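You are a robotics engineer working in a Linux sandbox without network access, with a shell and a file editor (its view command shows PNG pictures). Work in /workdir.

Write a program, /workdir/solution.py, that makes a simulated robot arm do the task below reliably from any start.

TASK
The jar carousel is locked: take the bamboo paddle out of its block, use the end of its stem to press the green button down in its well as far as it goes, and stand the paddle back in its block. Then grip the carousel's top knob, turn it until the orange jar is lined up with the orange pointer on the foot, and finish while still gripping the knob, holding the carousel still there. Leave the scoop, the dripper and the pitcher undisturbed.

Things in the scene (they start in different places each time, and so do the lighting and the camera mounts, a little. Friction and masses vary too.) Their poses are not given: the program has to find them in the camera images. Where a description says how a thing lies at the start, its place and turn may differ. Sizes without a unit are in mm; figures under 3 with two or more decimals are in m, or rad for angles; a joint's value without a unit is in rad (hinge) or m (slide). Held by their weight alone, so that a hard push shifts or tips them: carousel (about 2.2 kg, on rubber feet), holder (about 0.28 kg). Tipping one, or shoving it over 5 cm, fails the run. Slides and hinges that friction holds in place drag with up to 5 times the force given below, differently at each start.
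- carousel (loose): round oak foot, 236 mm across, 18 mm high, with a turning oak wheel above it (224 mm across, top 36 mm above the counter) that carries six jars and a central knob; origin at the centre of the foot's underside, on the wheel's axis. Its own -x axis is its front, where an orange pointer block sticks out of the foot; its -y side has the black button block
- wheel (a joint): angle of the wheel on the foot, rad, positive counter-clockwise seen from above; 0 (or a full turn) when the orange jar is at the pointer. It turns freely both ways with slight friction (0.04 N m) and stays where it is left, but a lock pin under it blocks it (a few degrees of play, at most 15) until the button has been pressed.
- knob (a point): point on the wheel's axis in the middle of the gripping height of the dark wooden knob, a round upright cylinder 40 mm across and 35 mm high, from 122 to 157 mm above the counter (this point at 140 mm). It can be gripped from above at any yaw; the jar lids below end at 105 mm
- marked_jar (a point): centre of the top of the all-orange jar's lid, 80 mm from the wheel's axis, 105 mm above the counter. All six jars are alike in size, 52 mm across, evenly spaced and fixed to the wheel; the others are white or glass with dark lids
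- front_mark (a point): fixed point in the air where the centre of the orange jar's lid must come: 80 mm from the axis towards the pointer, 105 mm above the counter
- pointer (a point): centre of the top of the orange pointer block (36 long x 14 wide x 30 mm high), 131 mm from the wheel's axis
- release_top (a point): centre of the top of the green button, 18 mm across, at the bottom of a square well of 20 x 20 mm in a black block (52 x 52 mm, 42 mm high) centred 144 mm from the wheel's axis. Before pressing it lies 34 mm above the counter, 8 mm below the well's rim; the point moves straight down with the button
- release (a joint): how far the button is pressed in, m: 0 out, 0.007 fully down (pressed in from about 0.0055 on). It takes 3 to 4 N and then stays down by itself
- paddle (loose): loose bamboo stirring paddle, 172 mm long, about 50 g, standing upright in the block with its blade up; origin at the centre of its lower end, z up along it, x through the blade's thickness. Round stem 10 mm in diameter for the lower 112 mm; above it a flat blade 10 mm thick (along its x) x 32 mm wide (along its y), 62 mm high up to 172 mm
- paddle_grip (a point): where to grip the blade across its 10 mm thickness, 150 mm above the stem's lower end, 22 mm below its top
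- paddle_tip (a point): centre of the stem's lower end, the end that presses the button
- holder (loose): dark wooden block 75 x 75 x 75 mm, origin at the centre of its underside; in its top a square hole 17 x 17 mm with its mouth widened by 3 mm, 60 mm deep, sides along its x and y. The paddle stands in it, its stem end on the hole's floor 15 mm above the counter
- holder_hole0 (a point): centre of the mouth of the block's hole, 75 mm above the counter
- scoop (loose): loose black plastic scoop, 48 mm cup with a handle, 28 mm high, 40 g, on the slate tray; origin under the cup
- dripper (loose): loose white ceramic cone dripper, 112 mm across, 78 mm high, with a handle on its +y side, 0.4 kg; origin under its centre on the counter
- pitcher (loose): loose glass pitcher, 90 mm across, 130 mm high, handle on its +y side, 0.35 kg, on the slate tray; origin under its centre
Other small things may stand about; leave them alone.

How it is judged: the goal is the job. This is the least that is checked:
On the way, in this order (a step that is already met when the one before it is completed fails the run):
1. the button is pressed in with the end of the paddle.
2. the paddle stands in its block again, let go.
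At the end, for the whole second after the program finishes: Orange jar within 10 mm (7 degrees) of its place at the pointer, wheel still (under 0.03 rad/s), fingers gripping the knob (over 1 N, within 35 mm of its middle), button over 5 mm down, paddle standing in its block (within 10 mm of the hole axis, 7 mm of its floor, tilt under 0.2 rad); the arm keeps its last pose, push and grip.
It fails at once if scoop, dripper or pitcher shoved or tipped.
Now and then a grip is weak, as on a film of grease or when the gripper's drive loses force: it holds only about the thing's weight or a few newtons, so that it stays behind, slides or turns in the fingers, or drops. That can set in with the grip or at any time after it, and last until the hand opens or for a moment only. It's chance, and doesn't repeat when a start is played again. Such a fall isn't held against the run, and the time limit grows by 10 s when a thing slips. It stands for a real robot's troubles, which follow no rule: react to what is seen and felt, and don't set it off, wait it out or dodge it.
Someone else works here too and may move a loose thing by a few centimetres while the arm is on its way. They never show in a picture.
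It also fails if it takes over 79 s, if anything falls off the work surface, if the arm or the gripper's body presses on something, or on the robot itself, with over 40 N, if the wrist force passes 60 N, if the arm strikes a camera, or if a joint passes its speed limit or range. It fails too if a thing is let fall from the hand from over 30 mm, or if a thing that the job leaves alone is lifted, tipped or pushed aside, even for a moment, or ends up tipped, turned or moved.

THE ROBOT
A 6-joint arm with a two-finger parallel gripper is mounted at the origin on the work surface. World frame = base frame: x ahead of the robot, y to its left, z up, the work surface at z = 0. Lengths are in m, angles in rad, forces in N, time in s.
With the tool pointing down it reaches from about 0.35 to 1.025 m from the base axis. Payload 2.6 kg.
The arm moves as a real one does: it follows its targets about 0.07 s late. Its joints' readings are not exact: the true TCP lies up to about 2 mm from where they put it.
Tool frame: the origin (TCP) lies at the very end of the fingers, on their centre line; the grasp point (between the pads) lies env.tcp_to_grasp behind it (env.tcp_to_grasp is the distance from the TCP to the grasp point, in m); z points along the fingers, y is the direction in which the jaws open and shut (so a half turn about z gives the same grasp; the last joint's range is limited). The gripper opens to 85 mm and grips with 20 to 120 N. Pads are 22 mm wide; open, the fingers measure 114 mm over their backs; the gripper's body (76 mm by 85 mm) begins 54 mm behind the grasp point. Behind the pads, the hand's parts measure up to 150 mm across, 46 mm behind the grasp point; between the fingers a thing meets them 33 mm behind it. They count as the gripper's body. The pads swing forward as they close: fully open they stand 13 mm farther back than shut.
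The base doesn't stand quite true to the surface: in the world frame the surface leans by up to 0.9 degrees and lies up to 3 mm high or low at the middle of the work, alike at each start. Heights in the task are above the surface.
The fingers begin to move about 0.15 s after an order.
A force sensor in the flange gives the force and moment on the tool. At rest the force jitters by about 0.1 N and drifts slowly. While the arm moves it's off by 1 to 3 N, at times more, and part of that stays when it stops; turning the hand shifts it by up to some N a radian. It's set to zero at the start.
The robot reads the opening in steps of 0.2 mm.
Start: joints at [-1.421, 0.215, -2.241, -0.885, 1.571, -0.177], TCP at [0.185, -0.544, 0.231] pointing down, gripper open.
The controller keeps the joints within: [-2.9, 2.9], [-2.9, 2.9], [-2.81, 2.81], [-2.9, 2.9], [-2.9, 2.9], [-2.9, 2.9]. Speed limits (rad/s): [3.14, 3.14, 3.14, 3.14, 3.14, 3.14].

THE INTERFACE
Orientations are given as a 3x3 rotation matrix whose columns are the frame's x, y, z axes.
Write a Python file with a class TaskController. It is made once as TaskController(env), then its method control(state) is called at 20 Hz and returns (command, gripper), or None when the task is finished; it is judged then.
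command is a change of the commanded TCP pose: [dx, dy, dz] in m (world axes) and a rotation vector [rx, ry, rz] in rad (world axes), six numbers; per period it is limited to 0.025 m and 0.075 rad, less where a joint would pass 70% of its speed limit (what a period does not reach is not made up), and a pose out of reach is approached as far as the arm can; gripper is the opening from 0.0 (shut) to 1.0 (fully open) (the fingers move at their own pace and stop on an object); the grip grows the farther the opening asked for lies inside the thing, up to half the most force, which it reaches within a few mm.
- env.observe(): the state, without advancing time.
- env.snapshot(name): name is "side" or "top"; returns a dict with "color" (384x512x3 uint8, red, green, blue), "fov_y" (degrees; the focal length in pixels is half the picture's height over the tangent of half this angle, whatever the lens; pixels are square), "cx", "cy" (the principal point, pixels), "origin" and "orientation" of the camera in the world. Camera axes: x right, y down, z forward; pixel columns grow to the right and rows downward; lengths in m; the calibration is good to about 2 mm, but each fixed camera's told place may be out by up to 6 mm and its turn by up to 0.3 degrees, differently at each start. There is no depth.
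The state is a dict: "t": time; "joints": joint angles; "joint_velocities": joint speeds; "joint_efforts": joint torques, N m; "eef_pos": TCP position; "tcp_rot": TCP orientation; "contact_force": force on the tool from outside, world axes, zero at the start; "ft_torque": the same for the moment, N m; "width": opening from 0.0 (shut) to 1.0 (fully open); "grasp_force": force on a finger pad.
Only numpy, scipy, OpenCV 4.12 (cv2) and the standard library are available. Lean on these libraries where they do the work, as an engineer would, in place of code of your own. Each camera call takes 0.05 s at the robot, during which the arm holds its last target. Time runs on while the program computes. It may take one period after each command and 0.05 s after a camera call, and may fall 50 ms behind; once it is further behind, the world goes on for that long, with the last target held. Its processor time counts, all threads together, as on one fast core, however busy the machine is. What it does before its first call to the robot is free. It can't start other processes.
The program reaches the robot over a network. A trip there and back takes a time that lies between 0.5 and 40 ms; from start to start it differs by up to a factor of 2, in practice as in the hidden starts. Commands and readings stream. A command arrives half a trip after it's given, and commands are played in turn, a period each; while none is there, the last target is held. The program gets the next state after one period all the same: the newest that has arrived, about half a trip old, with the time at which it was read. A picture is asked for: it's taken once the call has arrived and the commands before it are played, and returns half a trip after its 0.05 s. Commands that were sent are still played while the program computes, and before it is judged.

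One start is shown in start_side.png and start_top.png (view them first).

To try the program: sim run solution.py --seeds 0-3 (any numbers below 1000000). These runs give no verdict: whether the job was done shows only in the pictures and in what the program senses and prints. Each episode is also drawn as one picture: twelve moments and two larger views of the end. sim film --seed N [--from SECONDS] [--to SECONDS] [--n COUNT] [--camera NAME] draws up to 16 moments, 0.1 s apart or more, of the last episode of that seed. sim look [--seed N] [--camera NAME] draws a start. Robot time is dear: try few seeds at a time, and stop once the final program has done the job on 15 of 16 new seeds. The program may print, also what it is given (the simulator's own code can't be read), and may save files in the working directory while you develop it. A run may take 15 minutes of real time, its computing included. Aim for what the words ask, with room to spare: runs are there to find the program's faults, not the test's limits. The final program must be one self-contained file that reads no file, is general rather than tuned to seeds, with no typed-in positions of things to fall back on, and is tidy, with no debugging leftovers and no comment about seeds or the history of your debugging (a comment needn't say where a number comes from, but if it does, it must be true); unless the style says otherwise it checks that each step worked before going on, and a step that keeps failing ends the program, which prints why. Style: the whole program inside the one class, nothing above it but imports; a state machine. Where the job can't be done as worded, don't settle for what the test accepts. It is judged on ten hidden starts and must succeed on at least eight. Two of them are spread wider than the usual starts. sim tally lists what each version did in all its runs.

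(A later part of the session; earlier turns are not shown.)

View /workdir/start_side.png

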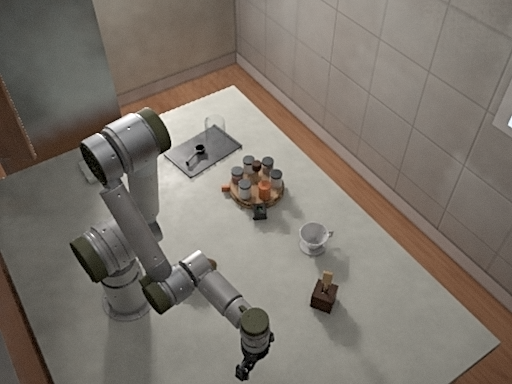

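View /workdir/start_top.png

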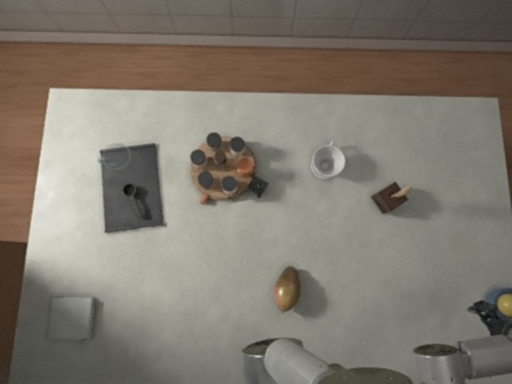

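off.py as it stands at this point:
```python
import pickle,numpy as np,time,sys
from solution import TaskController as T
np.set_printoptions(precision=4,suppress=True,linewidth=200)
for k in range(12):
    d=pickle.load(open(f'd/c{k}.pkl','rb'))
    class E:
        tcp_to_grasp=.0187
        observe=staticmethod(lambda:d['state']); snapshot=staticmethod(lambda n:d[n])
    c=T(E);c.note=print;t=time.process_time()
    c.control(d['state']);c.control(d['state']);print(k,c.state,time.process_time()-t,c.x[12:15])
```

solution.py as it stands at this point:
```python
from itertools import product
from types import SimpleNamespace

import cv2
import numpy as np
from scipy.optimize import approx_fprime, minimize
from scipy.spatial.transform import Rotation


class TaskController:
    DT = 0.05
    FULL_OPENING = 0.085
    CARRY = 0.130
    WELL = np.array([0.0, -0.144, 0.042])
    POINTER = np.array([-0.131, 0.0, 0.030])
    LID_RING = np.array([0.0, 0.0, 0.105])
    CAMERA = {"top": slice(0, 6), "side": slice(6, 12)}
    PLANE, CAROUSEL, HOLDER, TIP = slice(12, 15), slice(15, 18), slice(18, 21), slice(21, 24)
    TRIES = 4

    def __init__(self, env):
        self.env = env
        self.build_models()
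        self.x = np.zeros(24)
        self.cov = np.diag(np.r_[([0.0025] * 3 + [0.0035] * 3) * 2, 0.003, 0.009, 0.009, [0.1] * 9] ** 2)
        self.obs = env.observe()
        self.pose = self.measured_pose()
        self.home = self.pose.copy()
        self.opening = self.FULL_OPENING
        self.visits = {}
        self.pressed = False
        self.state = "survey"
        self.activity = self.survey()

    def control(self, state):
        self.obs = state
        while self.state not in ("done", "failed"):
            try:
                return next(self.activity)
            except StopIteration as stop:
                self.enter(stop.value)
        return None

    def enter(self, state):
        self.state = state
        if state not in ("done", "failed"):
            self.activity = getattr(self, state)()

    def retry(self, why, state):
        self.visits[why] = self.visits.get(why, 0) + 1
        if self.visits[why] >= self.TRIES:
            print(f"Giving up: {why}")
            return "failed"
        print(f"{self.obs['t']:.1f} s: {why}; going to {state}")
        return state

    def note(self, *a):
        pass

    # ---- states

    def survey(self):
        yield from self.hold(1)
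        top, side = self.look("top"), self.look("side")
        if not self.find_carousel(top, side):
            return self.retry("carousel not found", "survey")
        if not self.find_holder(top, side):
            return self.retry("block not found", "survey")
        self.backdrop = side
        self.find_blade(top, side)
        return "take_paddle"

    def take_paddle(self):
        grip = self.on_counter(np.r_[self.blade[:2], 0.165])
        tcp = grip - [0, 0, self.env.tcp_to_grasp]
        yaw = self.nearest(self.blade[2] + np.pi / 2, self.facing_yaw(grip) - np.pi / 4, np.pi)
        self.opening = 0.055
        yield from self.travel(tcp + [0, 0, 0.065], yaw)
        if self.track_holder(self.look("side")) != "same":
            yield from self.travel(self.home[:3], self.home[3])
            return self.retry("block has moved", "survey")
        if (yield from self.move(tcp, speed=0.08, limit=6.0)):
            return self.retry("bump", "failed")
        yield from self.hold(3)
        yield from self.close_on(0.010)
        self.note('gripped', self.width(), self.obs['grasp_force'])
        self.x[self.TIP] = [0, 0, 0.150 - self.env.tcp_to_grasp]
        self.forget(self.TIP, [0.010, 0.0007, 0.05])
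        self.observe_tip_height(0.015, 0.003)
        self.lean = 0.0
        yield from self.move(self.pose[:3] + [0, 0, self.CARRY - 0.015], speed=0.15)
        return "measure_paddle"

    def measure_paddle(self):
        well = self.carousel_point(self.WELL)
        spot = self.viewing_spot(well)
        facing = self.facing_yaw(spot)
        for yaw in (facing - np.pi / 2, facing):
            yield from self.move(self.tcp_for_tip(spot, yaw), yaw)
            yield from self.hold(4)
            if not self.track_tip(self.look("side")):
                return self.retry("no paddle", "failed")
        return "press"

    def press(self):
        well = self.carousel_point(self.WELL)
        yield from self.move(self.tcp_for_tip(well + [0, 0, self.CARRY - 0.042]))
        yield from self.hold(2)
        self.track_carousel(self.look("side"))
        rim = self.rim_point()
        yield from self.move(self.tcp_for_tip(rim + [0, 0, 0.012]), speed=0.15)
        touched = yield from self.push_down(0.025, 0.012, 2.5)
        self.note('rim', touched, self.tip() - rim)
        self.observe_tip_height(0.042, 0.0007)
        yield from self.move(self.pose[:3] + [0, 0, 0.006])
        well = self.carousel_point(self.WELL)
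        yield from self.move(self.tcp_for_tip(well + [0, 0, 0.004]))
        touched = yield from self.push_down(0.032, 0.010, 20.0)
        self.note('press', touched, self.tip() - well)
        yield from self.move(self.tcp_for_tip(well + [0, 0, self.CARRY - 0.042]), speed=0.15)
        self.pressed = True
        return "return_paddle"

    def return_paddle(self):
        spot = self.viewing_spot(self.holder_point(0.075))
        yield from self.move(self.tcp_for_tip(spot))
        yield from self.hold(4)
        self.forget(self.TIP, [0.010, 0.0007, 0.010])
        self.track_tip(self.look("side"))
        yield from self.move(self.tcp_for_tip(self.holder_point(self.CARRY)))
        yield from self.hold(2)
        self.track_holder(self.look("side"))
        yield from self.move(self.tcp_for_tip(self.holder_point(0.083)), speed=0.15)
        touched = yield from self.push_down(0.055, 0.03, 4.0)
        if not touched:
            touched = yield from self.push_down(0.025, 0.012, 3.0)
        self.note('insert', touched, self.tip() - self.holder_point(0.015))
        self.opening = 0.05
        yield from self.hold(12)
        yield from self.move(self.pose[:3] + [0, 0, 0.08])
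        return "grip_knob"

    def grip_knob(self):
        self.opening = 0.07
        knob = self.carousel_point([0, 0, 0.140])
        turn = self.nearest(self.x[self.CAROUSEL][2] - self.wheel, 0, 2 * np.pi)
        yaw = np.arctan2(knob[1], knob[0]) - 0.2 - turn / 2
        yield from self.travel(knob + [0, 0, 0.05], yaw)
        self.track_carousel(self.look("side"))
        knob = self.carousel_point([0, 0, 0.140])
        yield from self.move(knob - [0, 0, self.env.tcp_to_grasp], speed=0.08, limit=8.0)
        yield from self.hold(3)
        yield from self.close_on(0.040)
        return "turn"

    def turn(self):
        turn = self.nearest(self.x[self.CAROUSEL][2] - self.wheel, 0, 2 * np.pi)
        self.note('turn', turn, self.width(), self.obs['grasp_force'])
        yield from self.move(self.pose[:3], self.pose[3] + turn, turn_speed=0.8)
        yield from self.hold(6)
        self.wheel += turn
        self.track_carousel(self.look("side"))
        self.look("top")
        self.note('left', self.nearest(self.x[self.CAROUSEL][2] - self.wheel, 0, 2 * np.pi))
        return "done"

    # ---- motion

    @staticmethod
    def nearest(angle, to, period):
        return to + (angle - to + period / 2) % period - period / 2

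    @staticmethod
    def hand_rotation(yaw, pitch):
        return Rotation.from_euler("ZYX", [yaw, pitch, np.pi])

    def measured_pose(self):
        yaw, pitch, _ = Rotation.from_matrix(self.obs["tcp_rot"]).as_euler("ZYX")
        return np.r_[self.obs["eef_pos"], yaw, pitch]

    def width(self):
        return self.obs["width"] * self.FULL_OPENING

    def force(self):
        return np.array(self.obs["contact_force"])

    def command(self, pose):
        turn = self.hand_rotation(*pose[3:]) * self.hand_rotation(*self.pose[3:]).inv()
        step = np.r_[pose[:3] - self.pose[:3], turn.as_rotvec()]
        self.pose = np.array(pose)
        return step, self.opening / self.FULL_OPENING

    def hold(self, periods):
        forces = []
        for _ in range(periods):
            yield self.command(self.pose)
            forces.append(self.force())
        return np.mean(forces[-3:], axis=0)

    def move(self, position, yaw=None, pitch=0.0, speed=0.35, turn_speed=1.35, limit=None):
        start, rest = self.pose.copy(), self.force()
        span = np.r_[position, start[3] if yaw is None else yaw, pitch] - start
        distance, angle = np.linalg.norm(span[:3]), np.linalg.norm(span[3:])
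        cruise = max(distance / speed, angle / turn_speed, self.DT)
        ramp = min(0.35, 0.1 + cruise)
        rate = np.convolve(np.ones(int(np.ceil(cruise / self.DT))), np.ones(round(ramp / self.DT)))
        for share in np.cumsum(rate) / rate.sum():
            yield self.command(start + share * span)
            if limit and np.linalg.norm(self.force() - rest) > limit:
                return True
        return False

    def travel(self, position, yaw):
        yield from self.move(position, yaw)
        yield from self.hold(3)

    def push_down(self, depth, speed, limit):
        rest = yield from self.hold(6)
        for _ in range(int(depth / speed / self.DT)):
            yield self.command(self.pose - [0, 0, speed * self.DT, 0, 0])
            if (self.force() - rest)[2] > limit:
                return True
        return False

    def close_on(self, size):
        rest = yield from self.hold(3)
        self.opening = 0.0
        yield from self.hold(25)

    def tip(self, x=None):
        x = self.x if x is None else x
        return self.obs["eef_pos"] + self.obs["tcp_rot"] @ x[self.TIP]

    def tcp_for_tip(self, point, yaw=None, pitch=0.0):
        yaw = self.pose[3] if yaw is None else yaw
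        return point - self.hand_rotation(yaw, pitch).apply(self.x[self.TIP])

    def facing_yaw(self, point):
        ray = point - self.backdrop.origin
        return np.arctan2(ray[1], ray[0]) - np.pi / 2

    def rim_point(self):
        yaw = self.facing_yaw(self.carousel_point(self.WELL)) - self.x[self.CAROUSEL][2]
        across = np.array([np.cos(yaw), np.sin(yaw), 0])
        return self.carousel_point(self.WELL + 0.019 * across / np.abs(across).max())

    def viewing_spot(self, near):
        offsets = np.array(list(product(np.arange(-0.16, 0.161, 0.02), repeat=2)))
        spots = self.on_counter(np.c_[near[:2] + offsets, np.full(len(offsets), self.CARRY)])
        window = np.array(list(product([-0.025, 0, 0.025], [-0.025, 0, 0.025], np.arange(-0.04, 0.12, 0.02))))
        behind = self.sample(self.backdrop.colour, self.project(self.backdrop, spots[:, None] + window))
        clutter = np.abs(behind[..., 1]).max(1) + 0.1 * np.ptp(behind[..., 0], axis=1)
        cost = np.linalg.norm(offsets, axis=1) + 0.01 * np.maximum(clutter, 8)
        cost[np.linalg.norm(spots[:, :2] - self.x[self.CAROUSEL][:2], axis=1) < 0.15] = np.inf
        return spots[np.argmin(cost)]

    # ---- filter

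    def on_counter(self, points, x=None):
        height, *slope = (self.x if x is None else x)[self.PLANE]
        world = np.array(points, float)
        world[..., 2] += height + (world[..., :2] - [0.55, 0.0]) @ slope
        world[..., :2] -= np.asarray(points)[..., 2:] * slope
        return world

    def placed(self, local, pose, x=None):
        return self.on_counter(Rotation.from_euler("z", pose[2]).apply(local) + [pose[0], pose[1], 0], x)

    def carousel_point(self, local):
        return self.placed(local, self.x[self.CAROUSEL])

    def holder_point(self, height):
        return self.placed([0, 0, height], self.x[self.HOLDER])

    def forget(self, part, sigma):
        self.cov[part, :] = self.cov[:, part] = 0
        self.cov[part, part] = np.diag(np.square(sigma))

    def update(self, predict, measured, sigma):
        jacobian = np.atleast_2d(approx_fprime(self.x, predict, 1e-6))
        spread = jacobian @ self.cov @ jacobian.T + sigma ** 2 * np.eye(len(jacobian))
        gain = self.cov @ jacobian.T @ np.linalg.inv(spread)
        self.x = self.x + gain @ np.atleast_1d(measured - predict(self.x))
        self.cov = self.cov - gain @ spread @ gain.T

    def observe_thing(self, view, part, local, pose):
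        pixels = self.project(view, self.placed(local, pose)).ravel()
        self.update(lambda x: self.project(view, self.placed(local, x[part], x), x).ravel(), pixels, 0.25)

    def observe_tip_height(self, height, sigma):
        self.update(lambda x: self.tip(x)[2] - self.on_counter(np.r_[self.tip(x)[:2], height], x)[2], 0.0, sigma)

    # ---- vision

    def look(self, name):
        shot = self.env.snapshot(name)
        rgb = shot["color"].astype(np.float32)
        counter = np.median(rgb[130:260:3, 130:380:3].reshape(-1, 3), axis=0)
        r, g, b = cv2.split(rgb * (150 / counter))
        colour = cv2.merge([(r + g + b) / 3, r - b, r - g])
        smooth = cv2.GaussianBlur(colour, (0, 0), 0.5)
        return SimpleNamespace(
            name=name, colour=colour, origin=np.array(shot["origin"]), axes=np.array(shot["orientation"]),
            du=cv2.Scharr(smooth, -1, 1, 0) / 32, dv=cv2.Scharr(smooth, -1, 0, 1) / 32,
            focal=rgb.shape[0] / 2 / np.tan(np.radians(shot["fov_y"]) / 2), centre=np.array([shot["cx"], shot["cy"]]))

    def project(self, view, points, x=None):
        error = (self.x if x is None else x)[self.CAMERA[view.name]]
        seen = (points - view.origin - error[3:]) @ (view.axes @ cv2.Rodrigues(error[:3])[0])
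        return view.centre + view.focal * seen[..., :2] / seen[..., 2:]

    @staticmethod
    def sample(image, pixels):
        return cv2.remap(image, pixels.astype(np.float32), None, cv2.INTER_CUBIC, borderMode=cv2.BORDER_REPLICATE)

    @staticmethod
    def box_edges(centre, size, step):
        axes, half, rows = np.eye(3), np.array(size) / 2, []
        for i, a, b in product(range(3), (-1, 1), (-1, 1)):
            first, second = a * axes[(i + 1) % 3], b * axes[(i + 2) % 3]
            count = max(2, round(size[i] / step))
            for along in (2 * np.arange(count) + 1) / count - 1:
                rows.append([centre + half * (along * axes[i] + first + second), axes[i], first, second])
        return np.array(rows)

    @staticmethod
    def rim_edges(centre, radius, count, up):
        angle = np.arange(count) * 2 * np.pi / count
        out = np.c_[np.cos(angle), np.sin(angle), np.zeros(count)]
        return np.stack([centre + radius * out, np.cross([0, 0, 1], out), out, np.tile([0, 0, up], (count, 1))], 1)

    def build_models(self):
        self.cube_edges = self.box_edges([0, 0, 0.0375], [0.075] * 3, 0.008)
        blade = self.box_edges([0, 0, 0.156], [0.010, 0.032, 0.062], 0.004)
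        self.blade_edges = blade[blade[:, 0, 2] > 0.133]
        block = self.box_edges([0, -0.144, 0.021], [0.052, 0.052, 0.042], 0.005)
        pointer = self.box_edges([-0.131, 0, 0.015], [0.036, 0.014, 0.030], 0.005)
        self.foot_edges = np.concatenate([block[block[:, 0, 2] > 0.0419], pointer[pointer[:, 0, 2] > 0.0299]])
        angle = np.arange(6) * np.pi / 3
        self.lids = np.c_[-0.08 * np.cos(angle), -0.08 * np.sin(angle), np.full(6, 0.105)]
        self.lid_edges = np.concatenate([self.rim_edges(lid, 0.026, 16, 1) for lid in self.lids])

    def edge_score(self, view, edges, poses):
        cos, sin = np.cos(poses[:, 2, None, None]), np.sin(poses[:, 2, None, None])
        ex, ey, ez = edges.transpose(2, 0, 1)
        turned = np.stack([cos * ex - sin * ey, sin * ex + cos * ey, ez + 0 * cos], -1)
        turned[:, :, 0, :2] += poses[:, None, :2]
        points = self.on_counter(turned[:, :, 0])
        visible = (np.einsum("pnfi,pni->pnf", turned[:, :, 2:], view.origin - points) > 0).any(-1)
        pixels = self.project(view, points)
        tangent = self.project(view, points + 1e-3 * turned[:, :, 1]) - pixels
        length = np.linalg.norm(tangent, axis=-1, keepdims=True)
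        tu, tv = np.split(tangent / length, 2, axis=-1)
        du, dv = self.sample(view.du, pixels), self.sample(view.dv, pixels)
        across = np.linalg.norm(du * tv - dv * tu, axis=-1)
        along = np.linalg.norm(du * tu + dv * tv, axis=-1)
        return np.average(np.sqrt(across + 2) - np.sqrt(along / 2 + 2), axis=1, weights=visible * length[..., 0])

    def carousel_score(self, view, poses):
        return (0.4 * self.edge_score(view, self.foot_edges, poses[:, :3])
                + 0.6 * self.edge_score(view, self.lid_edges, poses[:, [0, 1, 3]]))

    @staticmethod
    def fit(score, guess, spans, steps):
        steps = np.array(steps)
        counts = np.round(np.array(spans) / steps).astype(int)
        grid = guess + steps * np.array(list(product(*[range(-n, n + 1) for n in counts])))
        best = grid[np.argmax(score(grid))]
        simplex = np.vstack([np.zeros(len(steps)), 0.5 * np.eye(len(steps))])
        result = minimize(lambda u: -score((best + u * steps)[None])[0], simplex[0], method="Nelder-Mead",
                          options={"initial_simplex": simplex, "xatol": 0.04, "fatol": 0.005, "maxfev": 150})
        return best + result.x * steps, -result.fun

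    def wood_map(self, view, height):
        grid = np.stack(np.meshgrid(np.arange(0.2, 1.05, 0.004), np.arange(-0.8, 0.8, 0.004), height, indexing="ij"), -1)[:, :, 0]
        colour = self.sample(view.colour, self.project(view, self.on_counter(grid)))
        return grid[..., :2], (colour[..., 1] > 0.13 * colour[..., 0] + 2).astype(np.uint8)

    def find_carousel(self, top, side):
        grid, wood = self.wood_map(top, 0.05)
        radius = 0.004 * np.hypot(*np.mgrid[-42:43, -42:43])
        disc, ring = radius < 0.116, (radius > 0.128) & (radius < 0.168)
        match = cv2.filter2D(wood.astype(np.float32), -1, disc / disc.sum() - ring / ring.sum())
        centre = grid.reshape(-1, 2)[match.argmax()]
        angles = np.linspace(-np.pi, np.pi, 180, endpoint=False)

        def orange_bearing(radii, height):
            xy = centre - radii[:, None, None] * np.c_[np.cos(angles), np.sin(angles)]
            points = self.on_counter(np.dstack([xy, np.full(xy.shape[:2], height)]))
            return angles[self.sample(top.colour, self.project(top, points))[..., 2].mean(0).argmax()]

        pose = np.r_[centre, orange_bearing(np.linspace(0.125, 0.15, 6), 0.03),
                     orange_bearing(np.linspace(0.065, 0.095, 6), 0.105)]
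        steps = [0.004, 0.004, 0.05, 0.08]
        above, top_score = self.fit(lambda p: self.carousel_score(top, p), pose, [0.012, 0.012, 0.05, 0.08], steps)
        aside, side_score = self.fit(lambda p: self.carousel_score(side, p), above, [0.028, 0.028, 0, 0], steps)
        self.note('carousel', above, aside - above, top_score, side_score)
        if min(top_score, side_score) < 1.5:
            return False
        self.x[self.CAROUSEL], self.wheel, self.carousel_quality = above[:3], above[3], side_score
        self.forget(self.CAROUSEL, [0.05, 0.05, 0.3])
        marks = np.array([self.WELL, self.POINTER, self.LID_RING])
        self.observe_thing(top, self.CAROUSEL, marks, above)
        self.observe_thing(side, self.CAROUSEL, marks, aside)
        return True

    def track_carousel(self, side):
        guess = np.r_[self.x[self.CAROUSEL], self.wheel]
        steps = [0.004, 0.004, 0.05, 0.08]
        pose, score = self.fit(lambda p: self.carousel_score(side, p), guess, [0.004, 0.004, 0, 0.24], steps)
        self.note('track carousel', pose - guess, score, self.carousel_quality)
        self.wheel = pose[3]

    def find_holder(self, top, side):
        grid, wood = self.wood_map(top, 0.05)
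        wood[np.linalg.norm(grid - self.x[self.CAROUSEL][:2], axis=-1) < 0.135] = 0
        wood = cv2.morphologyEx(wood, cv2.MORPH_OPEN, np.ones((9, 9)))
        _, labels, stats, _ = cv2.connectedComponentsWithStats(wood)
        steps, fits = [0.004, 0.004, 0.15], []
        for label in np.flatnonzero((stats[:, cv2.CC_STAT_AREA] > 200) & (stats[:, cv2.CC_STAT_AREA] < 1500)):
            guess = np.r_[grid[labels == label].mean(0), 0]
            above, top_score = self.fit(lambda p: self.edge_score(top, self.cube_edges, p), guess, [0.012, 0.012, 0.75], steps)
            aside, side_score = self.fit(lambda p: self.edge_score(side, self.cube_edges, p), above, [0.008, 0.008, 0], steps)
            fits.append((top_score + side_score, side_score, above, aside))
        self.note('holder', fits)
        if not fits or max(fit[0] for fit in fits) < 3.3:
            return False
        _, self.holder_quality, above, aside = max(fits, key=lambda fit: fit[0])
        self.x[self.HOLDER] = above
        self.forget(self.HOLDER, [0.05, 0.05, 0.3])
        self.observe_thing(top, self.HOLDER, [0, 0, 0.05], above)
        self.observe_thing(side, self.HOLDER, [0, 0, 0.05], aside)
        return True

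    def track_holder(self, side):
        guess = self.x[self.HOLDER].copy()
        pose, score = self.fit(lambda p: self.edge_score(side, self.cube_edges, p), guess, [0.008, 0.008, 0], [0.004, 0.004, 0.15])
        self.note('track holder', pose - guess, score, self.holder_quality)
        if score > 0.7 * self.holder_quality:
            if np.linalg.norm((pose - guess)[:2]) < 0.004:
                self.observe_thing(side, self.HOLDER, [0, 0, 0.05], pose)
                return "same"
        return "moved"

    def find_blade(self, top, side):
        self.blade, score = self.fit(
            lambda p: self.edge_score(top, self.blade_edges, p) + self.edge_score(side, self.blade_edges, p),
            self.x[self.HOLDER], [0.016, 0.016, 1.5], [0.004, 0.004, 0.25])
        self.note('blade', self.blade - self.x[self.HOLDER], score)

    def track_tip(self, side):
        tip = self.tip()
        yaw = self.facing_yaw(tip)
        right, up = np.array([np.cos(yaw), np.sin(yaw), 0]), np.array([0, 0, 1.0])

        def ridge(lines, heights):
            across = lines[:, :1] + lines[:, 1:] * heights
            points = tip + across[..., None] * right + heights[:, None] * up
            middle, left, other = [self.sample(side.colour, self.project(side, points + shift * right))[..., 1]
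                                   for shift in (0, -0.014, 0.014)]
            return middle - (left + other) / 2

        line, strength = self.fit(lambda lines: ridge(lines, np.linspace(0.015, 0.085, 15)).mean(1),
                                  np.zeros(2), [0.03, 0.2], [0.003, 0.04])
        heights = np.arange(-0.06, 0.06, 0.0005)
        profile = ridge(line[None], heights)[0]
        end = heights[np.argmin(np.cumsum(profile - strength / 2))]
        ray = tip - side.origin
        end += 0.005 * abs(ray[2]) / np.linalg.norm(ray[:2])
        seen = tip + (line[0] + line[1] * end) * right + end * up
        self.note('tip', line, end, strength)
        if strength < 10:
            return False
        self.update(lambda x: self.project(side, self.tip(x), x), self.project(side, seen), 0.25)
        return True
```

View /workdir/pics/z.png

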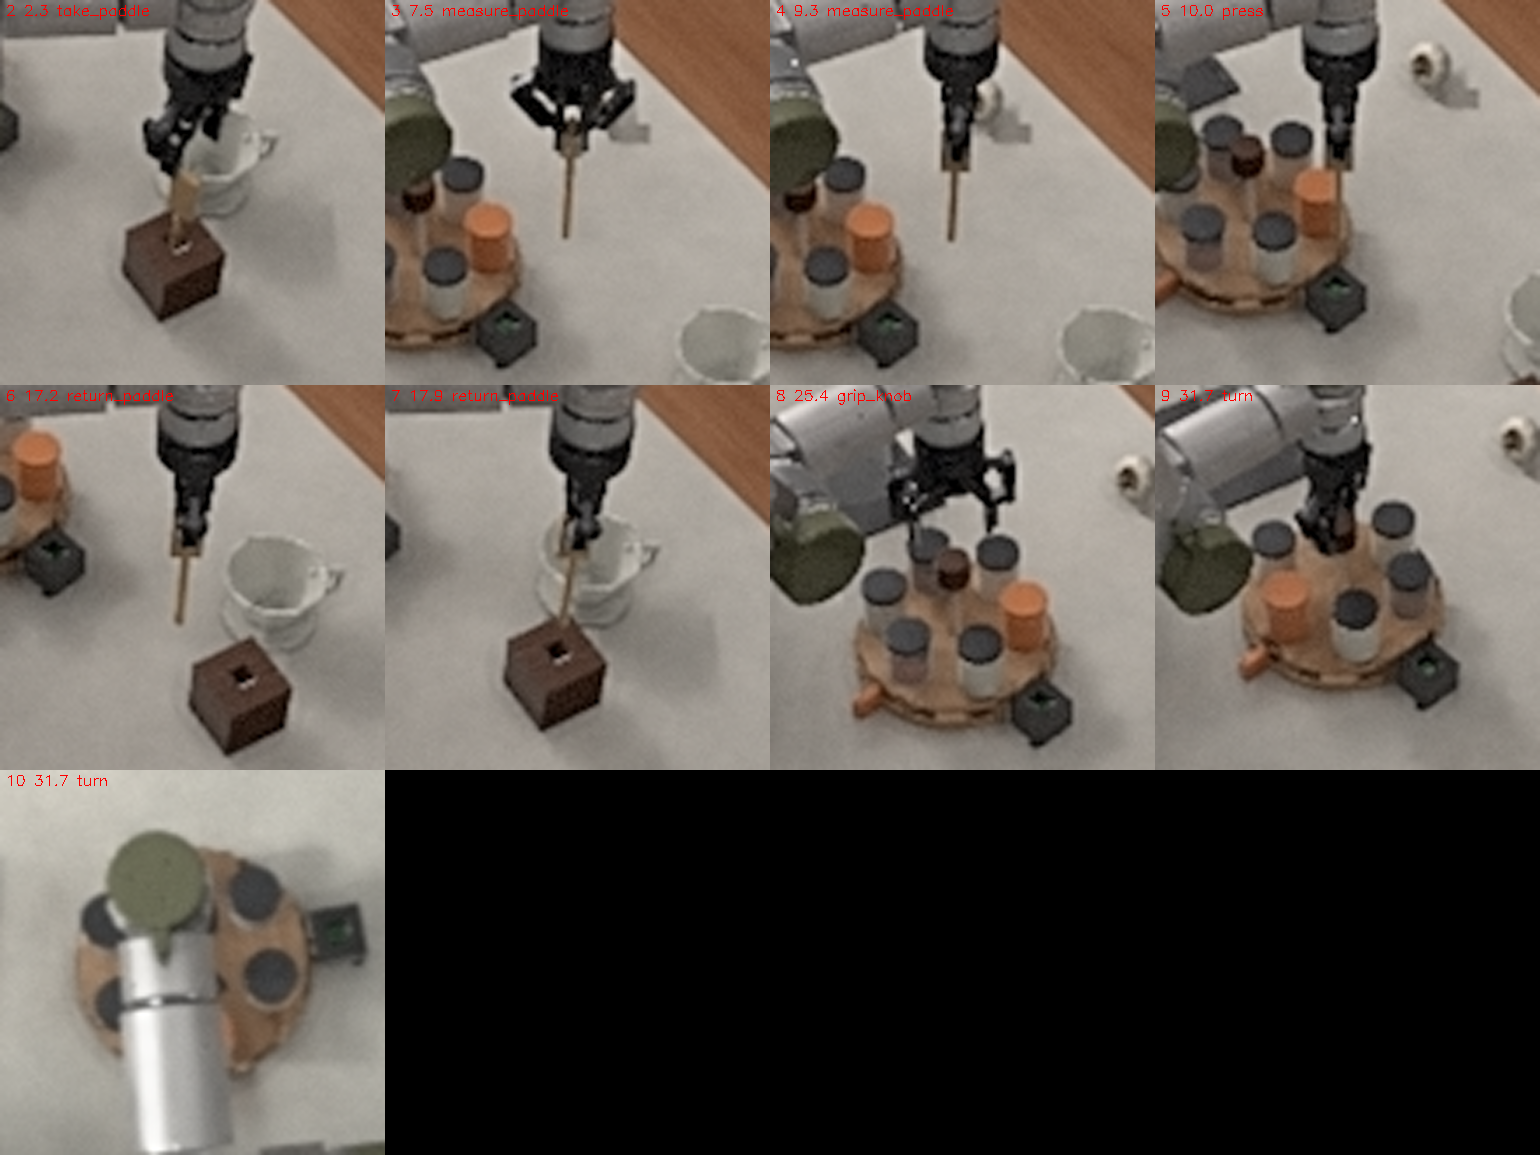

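```bash
cd /workdir; cat > ed.py <<'E'
import re
s=open('solution.py').read()
a=s.index('    # ---- states');b=s.index('    # ---- motion')
s=s[:a]+'''    # ---- states

    def survey(self):
        yield from self.retreat()
        top, side = self.look("top"), self.look("side")
        self.backdrop = side
        if not self.find_carousel(top, side):
            return self.retry("the carousel is not to be seen", "survey")
        if not self.find_holder(top, side):
            return self.retry("the block is not to be seen", "survey")
        if self.holding:
            return "return_paddle" if self.pressed else "measure_paddle"
        if not self.find_blade(top, side):
            return "failed"
        return "grip_knob" if self.pressed else "take_paddle"

    def take_paddle(self):
        grip = self.on_counter(np.r_[self.blade[:2], 0.165])
        tcp = grip - [0, 0, self.env.tcp_to_grasp]
        yaw = self.nearest(self.blade[2] + np.pi / 2, self.facing_yaw(grip) - np.pi / 2, np.pi)
        self.opening, self.pitch = 0.055, 0.0
        yield from self.go(tcp + [0, 0, 0.065], yaw)
        if self.track_holder(self.look("side")) > 0.004:
            return self.retry("the block has moved", "survey")
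        if (yield from self.move(tcp, speed=0.08, limit=6.0)):
            return self.retry("the hand met something above the paddle", "survey")
        yield from self.settle()
        if self.track_holder(self.look("side")) > 0.004:
            return self.retry("the block has moved", "survey")
        yield from self.close_on(0.010)
        self.note('gripped', self.width(), self.obs['grasp_force'])
        if not 0.006 < self.width() < 0.014:
            yield from self.release()
            return self.retry("the fingers missed the blade", "survey")
        self.holding = True
        self.x[self.TIP] = [0, 0, 0.150 - self.env.tcp_to_grasp]
        self.forget(self.TIP, [0.010, 0.0007, 0.05])
        self.observe_tip_height(0.015, 0.003)
        yield from self.move(self.pose[:3] + [0, 0, self.CARRY - 0.015], speed=0.15)
        return "measure_paddle"

    def measure_paddle(self):
        spot = self.viewing_spot(self.carousel_point(self.WELL))
        if not self.calibrated:
            if not (yield from self.show_tip(spot, -np.pi / 2)):
                return "paddle_lost"
        if not (yield from self.show_tip(spot)):
            return "paddle_lost"
        self.calibrated = True
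        return "touch_rim"

    def touch_rim(self):
        yield from self.carry(self.carousel_point(self.WELL + [0, 0, 0.06]))
        if self.track_carousel(self.look("side")) == np.inf:
            return self.retry("the carousel has moved", "survey")
        rim = self.rim_point()
        yield from self.go(self.tcp_for_tip(rim + [0, 0, 0.016]), speed=0.2)
        touched = yield from self.push_down(0.05, 0.014, 2.5)
        surprise = self.tip()[2] - rim[2]
        self.note('rim', touched, self.tip() - rim)
        repeated, self.last_surprise = abs(surprise - self.last_surprise) < 0.002, surprise
        if not touched or (abs(surprise) > 0.006 and not repeated):
            return self.retry("the well's rim was not where the stem should have met it", "measure_paddle")
        self.observe_tip_height(0.042, 0.0007)
        return "press"

    def press(self):
        yield from self.go(self.pose[:3] + [0, 0, 0.008])
        self.track_carousel(self.look("side"))
        well = self.carousel_point(self.WELL)
        yield from self.go(self.tcp_for_tip(well + [0, 0, 0.005]), speed=0.08)
        stopped = yield from self.push_down(0.06, 0.010, 22.0, 0.0003)
        depth, reach = well[2] - self.tip()[2], self.x[self.TIP][2]
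        self.note('press', stopped, self.tip() - well)
        yield from self.back_out(0.03)
        if not (yield from self.show_tip(self.viewing_spot(well))):
            return "paddle_lost"
        depth -= max(0.0, reach - self.x[self.TIP][2])
        self.note('depth', depth)
        if not stopped or depth < 0.012:
            return self.retry("the button did not go all the way down", "touch_rim")
        self.pressed = True
        return "return_paddle"

    def return_paddle(self):
        if not (yield from self.show_tip(self.viewing_spot(self.holder_point(0.075)))):
            return "paddle_lost"
        yield from self.carry(self.holder_point(0.11))
        if self.track_holder(self.look("side")) == np.inf:
            return self.retry("the block has moved", "survey")
        yield from self.go(self.tcp_for_tip(self.holder_point(0.085)), speed=0.15)
        stopped = yield from self.push_down(0.058, 0.03, 4.0)
        if not stopped:
            stopped = yield from self.push_down(0.06, 0.014, 3.0)
        self.note('insert', stopped, self.tip() - self.holder_point(0.015))
        if not stopped or self.tip()[2] > self.holder_point(0.03)[2]:
            yield from self.back_out(0.03)
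            return self.retry("the stem did not go into the block", "return_paddle")
        yield from self.release()
        return "grip_knob"

    def paddle_lost(self):
        self.holding = False
        self.opening = 0.055
        yield from self.hold(8)
        return self.retry("the paddle is not in the hand", "survey")

    def grip_knob(self):
        self.opening, self.pitch = 0.07, 0.0
        knob = self.carousel_point([0, 0, 0.140])
        yaw = np.arctan2(knob[1], knob[0]) - 0.2 - self.turn_left() / 2
        yaw = self.nearest(yaw, yaw, np.pi)
        yield from self.go(knob + [0, 0, 0.06], yaw)
        if self.track_carousel(self.look("side")) == np.inf:
            return self.retry("the carousel has moved", "survey")
        tcp = self.carousel_point([0, 0, 0.140]) - [0, 0, self.env.tcp_to_grasp]
        yield from self.move(tcp + [0, 0, 0.05])
        if (yield from self.move(tcp, speed=0.06, limit=8.0)):
            return self.retry("the hand met something above the knob", "survey")
        yield from self.settle()
        yield from self.close_on(0.040)
        self.note('knob', self.width(), self.obs['grasp_force'], self.obs['eef_pos'] - tcp)
        if not 0.035 < self.width() < 0.044:
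            yield from self.release()
            return self.retry("the fingers missed the knob", "survey")
        return "turn"

    def turn(self):
        turn, start, rest = self.turn_left(), self.pose[3], self.obs["ft_torque"][2]
        for share in self.profile(abs(turn) / 0.8):
            yield self.command(np.r_[self.yielded(), start + share * turn, 0])
            if abs(self.obs["ft_torque"][2] - rest) > 0.8:
                self.pressed = False
                yield from self.release()
                return self.retry("the wheel is still locked", "survey")
        for _ in range(6):
            yield self.command(np.r_[self.yielded(), self.pose[3:]])
        yield from self.hold(4)
        expected = self.wheel + turn
        self.track_wheel(self.look("top"), self.look("side"), expected)
        left = self.turn_left()
        self.note('left', left, self.wheel - expected, self.obs['grasp_force'])
        if abs(self.nearest(self.wheel - expected, 0, 2 * np.pi)) > 0.15 or self.obs["grasp_force"] < 10:
            yield from self.release()
            return self.retry("the knob slipped in the fingers", "grip_knob")
        if abs(left) > 0.035:
            return self.retry("the jar is not yet at the pointer", "turn")
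        return "done"

'''+s[b:]
a=s.index('    def move(self');b=s.index('    def tip(self')
s=s[:a]+'''    def profile(self, cruise):
        ramp = min(0.35, 0.2 + cruise)
        rate = np.convolve(np.ones(int(cruise / self.DT) + 1), np.ones(round(ramp / self.DT)))
        return np.cumsum(rate) / rate.sum()

    def move(self, position, yaw=None, speed=0.35, limit=None):
        start, rest = self.pose.copy(), self.force()
        span = np.r_[position, start[3] if yaw is None else yaw, self.pitch] - start
        for share in self.profile(max(np.linalg.norm(span[:3]) / speed, np.linalg.norm(span[3:]) / 1.35)):
            yield self.command(start + share * span)
            if limit and np.linalg.norm(self.force() - rest) > limit:
                return True
        return False

    def settle(self):
        for count in range(14):
            before = self.obs["eef_pos"]
            yield self.command(self.pose)
            error = np.linalg.norm(self.obs["eef_pos"] - self.pose[:3])
            if count >= 2 and error < 0.001 and np.linalg.norm(self.obs["eef_pos"] - before) < 0.0003:
                return

    def go(self, position, yaw=None, speed=0.35):
        yield from self.move(position, yaw, speed)
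        yield from self.settle()

    def rise(self, height):
        if self.pose[2] < height - 0.012:
            yield from self.move(np.r_[self.pose[:2], height], speed=0.2)

    def carry(self, point, yaw=None):
        target = self.tcp_for_tip(point, yaw)
        yield from self.rise(min(target[2], self.tcp_for_tip([0, 0, self.CARRY], yaw)[2]))
        yield from self.go(target, yaw)

    def retreat(self):
        if self.home is None:
            yield from self.hold(8)
            self.pose[:3] = self.obs["eef_pos"]
            self.home = self.pose.copy()
        else:
            height = 0.28 if self.holding else self.home[2]
            yield from self.rise(height)
            yield from self.go(np.r_[self.home[:2], height], self.home[3])

    def back_out(self, height):
        yield from self.move(np.r_[self.obs["eef_pos"][:2], self.obs["eef_pos"][2] + height], speed=0.1)

    def yielded(self):
        return self.pose[:3] + 0.25 * (self.obs["eef_pos"] - self.pose[:3])

    def push_down(self, depth, speed, limit, give=0.0):
        rest = yield from self.hold(3)
        line = self.obs["eef_pos"][:2]
        for _ in range(int(depth / speed / self.DT)):
            yield self.command(self.pose - [0, 0, speed * self.DT, 0, 0])
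            if (self.force() - rest)[2] > limit:
                return True
        return False

    def close_on(self, size):
        for opening in np.r_[[size + 0.014] * 4, np.linspace(size + 0.014, size - 0.008, 12), [0.0] * 8]:
            self.opening = opening
            yield self.command(np.r_[self.yielded(), self.pose[3:]])

    def release(self):
        self.opening, self.holding = min(self.FULL_OPENING, self.width() + 0.035), False
        yield from self.hold(11)
        yield from self.move(self.pose[:3] + [0, 0, 0.075], speed=0.2)

    def show_tip(self, spot, turn=0.0):
        if self.width() < 0.005:
            return False
        yield from self.carry(spot, self.facing_yaw(spot) + turn)
        return self.track_tip(self.look("side"), turn == 0)

    def turn_left(self):
        return self.nearest(self.x[self.CAROUSEL][2] - self.wheel, 0, 2 * np.pi)

'''+s[b:]
s=s.replace('''yaw=None, pitch=0.0):
        yaw = self.pose[3] if yaw is None else yaw
        return point - self.hand_rotation(yaw, pitch)''','''yaw=None):
        yaw = self.pose[3] if yaw is None else yaw
        return point - self.hand_rotation(yaw, self.pitch)''')
s=s.replace('''        self.pose = self.measured_pose()
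        self.home = self.pose.copy()
''','''        self.pose = np.r_[self.measured_pose()[:4], 0.0]
        self.home, self.pitch, self.last_surprise = None, 0.0, np.inf
        self.holding = self.calibrated = False
''')
a=s.index('    def track_carousel');b=s.index('    def find_holder')
s=s[:a]+'''    def track_carousel(self, side):
        guess = np.r_[self.x[self.CAROUSEL], self.wheel]
        pose, score = self.fit(lambda p: self.carousel_score(side, p), guess, [0.04, 0.04, 0, 0], [0.004, 0.004, 0.05, 0.08])
        shift = np.linalg.norm(self.placed(self.WELL, pose) - self.carousel_point(self.WELL))
        self.note('track carousel', pose - guess, shift, score, self.carousel_quality)
        if score < (0.5 if shift < 0.005 else 0.8) * self.carousel_quality:
            return np.inf
        if shift > 0.005:
            self.forget(self.CAROUSEL, [0.05, 0.05, 0.3])
            self.observe_thing(side, self.CAROUSEL, np.array([self.WELL, self.POINTER, self.LID_RING]), pose)
            self.wheel = pose[3]
        return shift

    def track_wheel(self, top, side, expected):
        guess = np.r_[self.x[self.CAROUSEL][:2], expected]
        pose, score = self.fit(lambda p: self.edge_score(top, self.lid_edges, p) + self.edge_score(side, self.lid_edges, p),
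                               guess, [0.004, 0.004, 0.5], [0.004, 0.004, 0.05])
        lids = self.placed(self.lids, pose)[None]
        red = np.maximum(*[self.sample(view.colour, self.project(view, lids))[0, :, 2] for view in (top, side)])
        self.note('wheel', pose - guess, score, red)
        self.wheel = pose[2] + (red.argmax() * np.pi / 3 if red.max() > 30 else 0)

'''+s[b:]
a=s.index('    def track_holder');
s=s[:a]+'''    def track_holder(self, side):
        guess = self.x[self.HOLDER].copy()
        pose, score = self.fit(lambda p: self.edge_score(side, self.cube_edges, p), guess, [0.04, 0.04, 0], [0.004, 0.004, 0.15])
        shift = np.linalg.norm((pose - guess)[:2])
        self.note('track holder', pose - guess, score, self.holder_quality)
        if score < (0.6 if shift < 0.004 else 0.8) * self.holder_quality:
            return np.inf
        if shift > 0.002:
            self.forget(self.HOLDER, [0.05, 0.05, 0.3])
            self.x[self.HOLDER][2] = pose[2]
            self.observe_thing(side, self.HOLDER, [0, 0, 0.05], pose)
        return shift

    def bamboo(self, view, poses):
        across, heights = np.array(list(product([-0.011, 0, 0.011], [0.14, 0.16, 0.18]))).T
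        x = poses[:, :1] - np.sin(poses[:, 2:]) * across
        y = poses[:, 1:2] + np.cos(poses[:, 2:]) * across
        colour = self.sample(view.colour, self.project(view, self.on_counter(np.dstack([x, y, heights + 0 * x]))))
        return colour[..., 1].mean(1)

    def find_blade(self, top, side):
        self.blade, score = self.fit(
            lambda p: sum(self.edge_score(view, self.blade_edges, p) + 0.05 * self.bamboo(view, p) for view in (top, side)),
            self.x[self.HOLDER], [0.016, 0.016, 1.5], [0.004, 0.004, 0.25])
        warmth = [self.bamboo(view, self.blade[None])[0] for view in (top, side)]
        self.note('blade', self.blade - self.x[self.HOLDER], score, *warmth)
        return min(warmth) > 20

    def track_tip(self, side, facing):
        grasp = self.obs["eef_pos"] - self.env.tcp_to_grasp * self.obs["tcp_rot"][:, 2]
        yaw = self.facing_yaw(grasp)
        right, up = np.array([np.cos(yaw), np.sin(yaw), 0]), np.array([0, 0, 1.0])

        def stem(lines, lengths):
            sideways = lines[:, :1] - np.sin(lines[:, 1:]) * lengths
            return grasp + sideways[..., None] * right - (np.cos(lines[:, 1:]) * lengths)[..., None] * up

        def ridge(lines, lengths):
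            middle, left, other = [self.sample(side.colour, self.project(side, stem(lines, lengths) + shift * right))[..., 1]
                                   for shift in (0, -0.014, 0.014)]
            return middle - (left + other) / 2

        line, strength = self.fit(lambda lines: ridge(lines, np.linspace(0.07, 0.13, 16)).mean(1),
                                  np.zeros(2), [0.021, 0.6], [0.003, 0.03])
        lengths = np.arange(0.09, 0.22, 0.0005)
        length = lengths[np.argmax(np.cumsum(ridge(line[None], lengths)[0] - strength / 2))]
        ray = grasp - side.origin
        length -= 0.005 * abs(ray[2]) / np.linalg.norm(ray[:2])
        seen = stem(line[None], np.array([length]))[0, 0]
        self.note('tip', line, length, strength, seen - self.tip())
        if strength < 10:
            return False
        if self.calibrated and np.linalg.norm(seen - self.tip()) > 0.0025:
            self.forget(self.TIP, [0.02, 0.0007, 0.02])
        self.update(lambda x: self.project(side, self.tip(x), x), self.project(side, seen), 0.25)
        if facing and abs(line[1]) > 0.04:
            self.pitch -= line[1]
        return True
'''
open('solution.py','w').write(s)
E
python ed.py; sed -i 's/c.control(d\[.state.\]);c.control(d\[.state.\])/[c.control(d["state"]) for _ in range(9)]/' off.py; OMP_NUM_THREADS=1 python off.py | grep -E "blade|take|rror"; sed -i "s/s.note('holder', fits)//; s/self.note('holder', fits)/self.note('holder', *[f[0] for f in fits])/" solution.py
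```

```text
blade [ 0.0012 -0.0011 -0.1461] 7.362432812037161 30.772108 30.883959
0 take_paddle 0.45982866899999997 [-0.0007  0.003  -0.0043]
blade [ 0.0022  0.0012 -0.1094] 6.4663264143026655 36.04587 36.25959
1 take_paddle 0.5234115670000001 [ 0.0005  0.0011 -0.0017]
blade [ 0.0007 -0.0002 -0.0489] 7.3302831838578655 31.506874 28.963356
2 take_paddle 0.5288700389999998 [-0.     -0.0001 -0.0025]
blade [ 0.0031 -0.0006  0.3049] 7.795500743669177 35.822018 39.28114
3 take_paddle 0.5526488510000003 [-0.0003 -0.0013 -0.0004]
blade [ 0.0021  0.0011 -0.0864] 7.481523307232184 29.738512 25.208265
4 take_paddle 0.5074465320000003 [-0.0006  0.001   0.0058]
blade [-0.0004 -0.0004 -0.4733] 8.0595900339973 32.361343 45.86104
5 take_paddle 0.4941269589999999 [ 0.001   0.0024 -0.0036]
blade [ 0.0034  0.0005 -0.0492] 6.667050072173253 31.717442 24.60287
6 take_paddle 0.54265615 [0.0001 0.0029 0.0041]
blade [ 0.0012  0.     -0.2336] 7.481729912645558 36.232086 26.832144
7 take_paddle 0.5606248659999995 [ 0.0003 -0.0008 -0.0033]
blade [ 0.0002 -0.0025 -0.0087] 6.708215570896472 37.461468 27.228493
8 take_paddle 0.4539594970000005 [-0.0002  0.0019 -0.0065]
blade [ 0.0029  0.001  -0.3713] 6.58914173038989 34.083996 25.819881
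9 take_paddle 0.5190433680000002 [0.0001 0.0011 0.0017]
blade [ 0.0032 -0.0005  0.2711] 6.689079652910818 29.762255 22.196142
10 take_paddle 0.5778859509999998 [0.0003 0.0009 0.0026]
blade [0.003  0.0006 0.0892] 6.421479784439036 36.426834 23.09265
11 take_paddle 0.5290844790000007 [0.0001 0.0003 0.0019]
```

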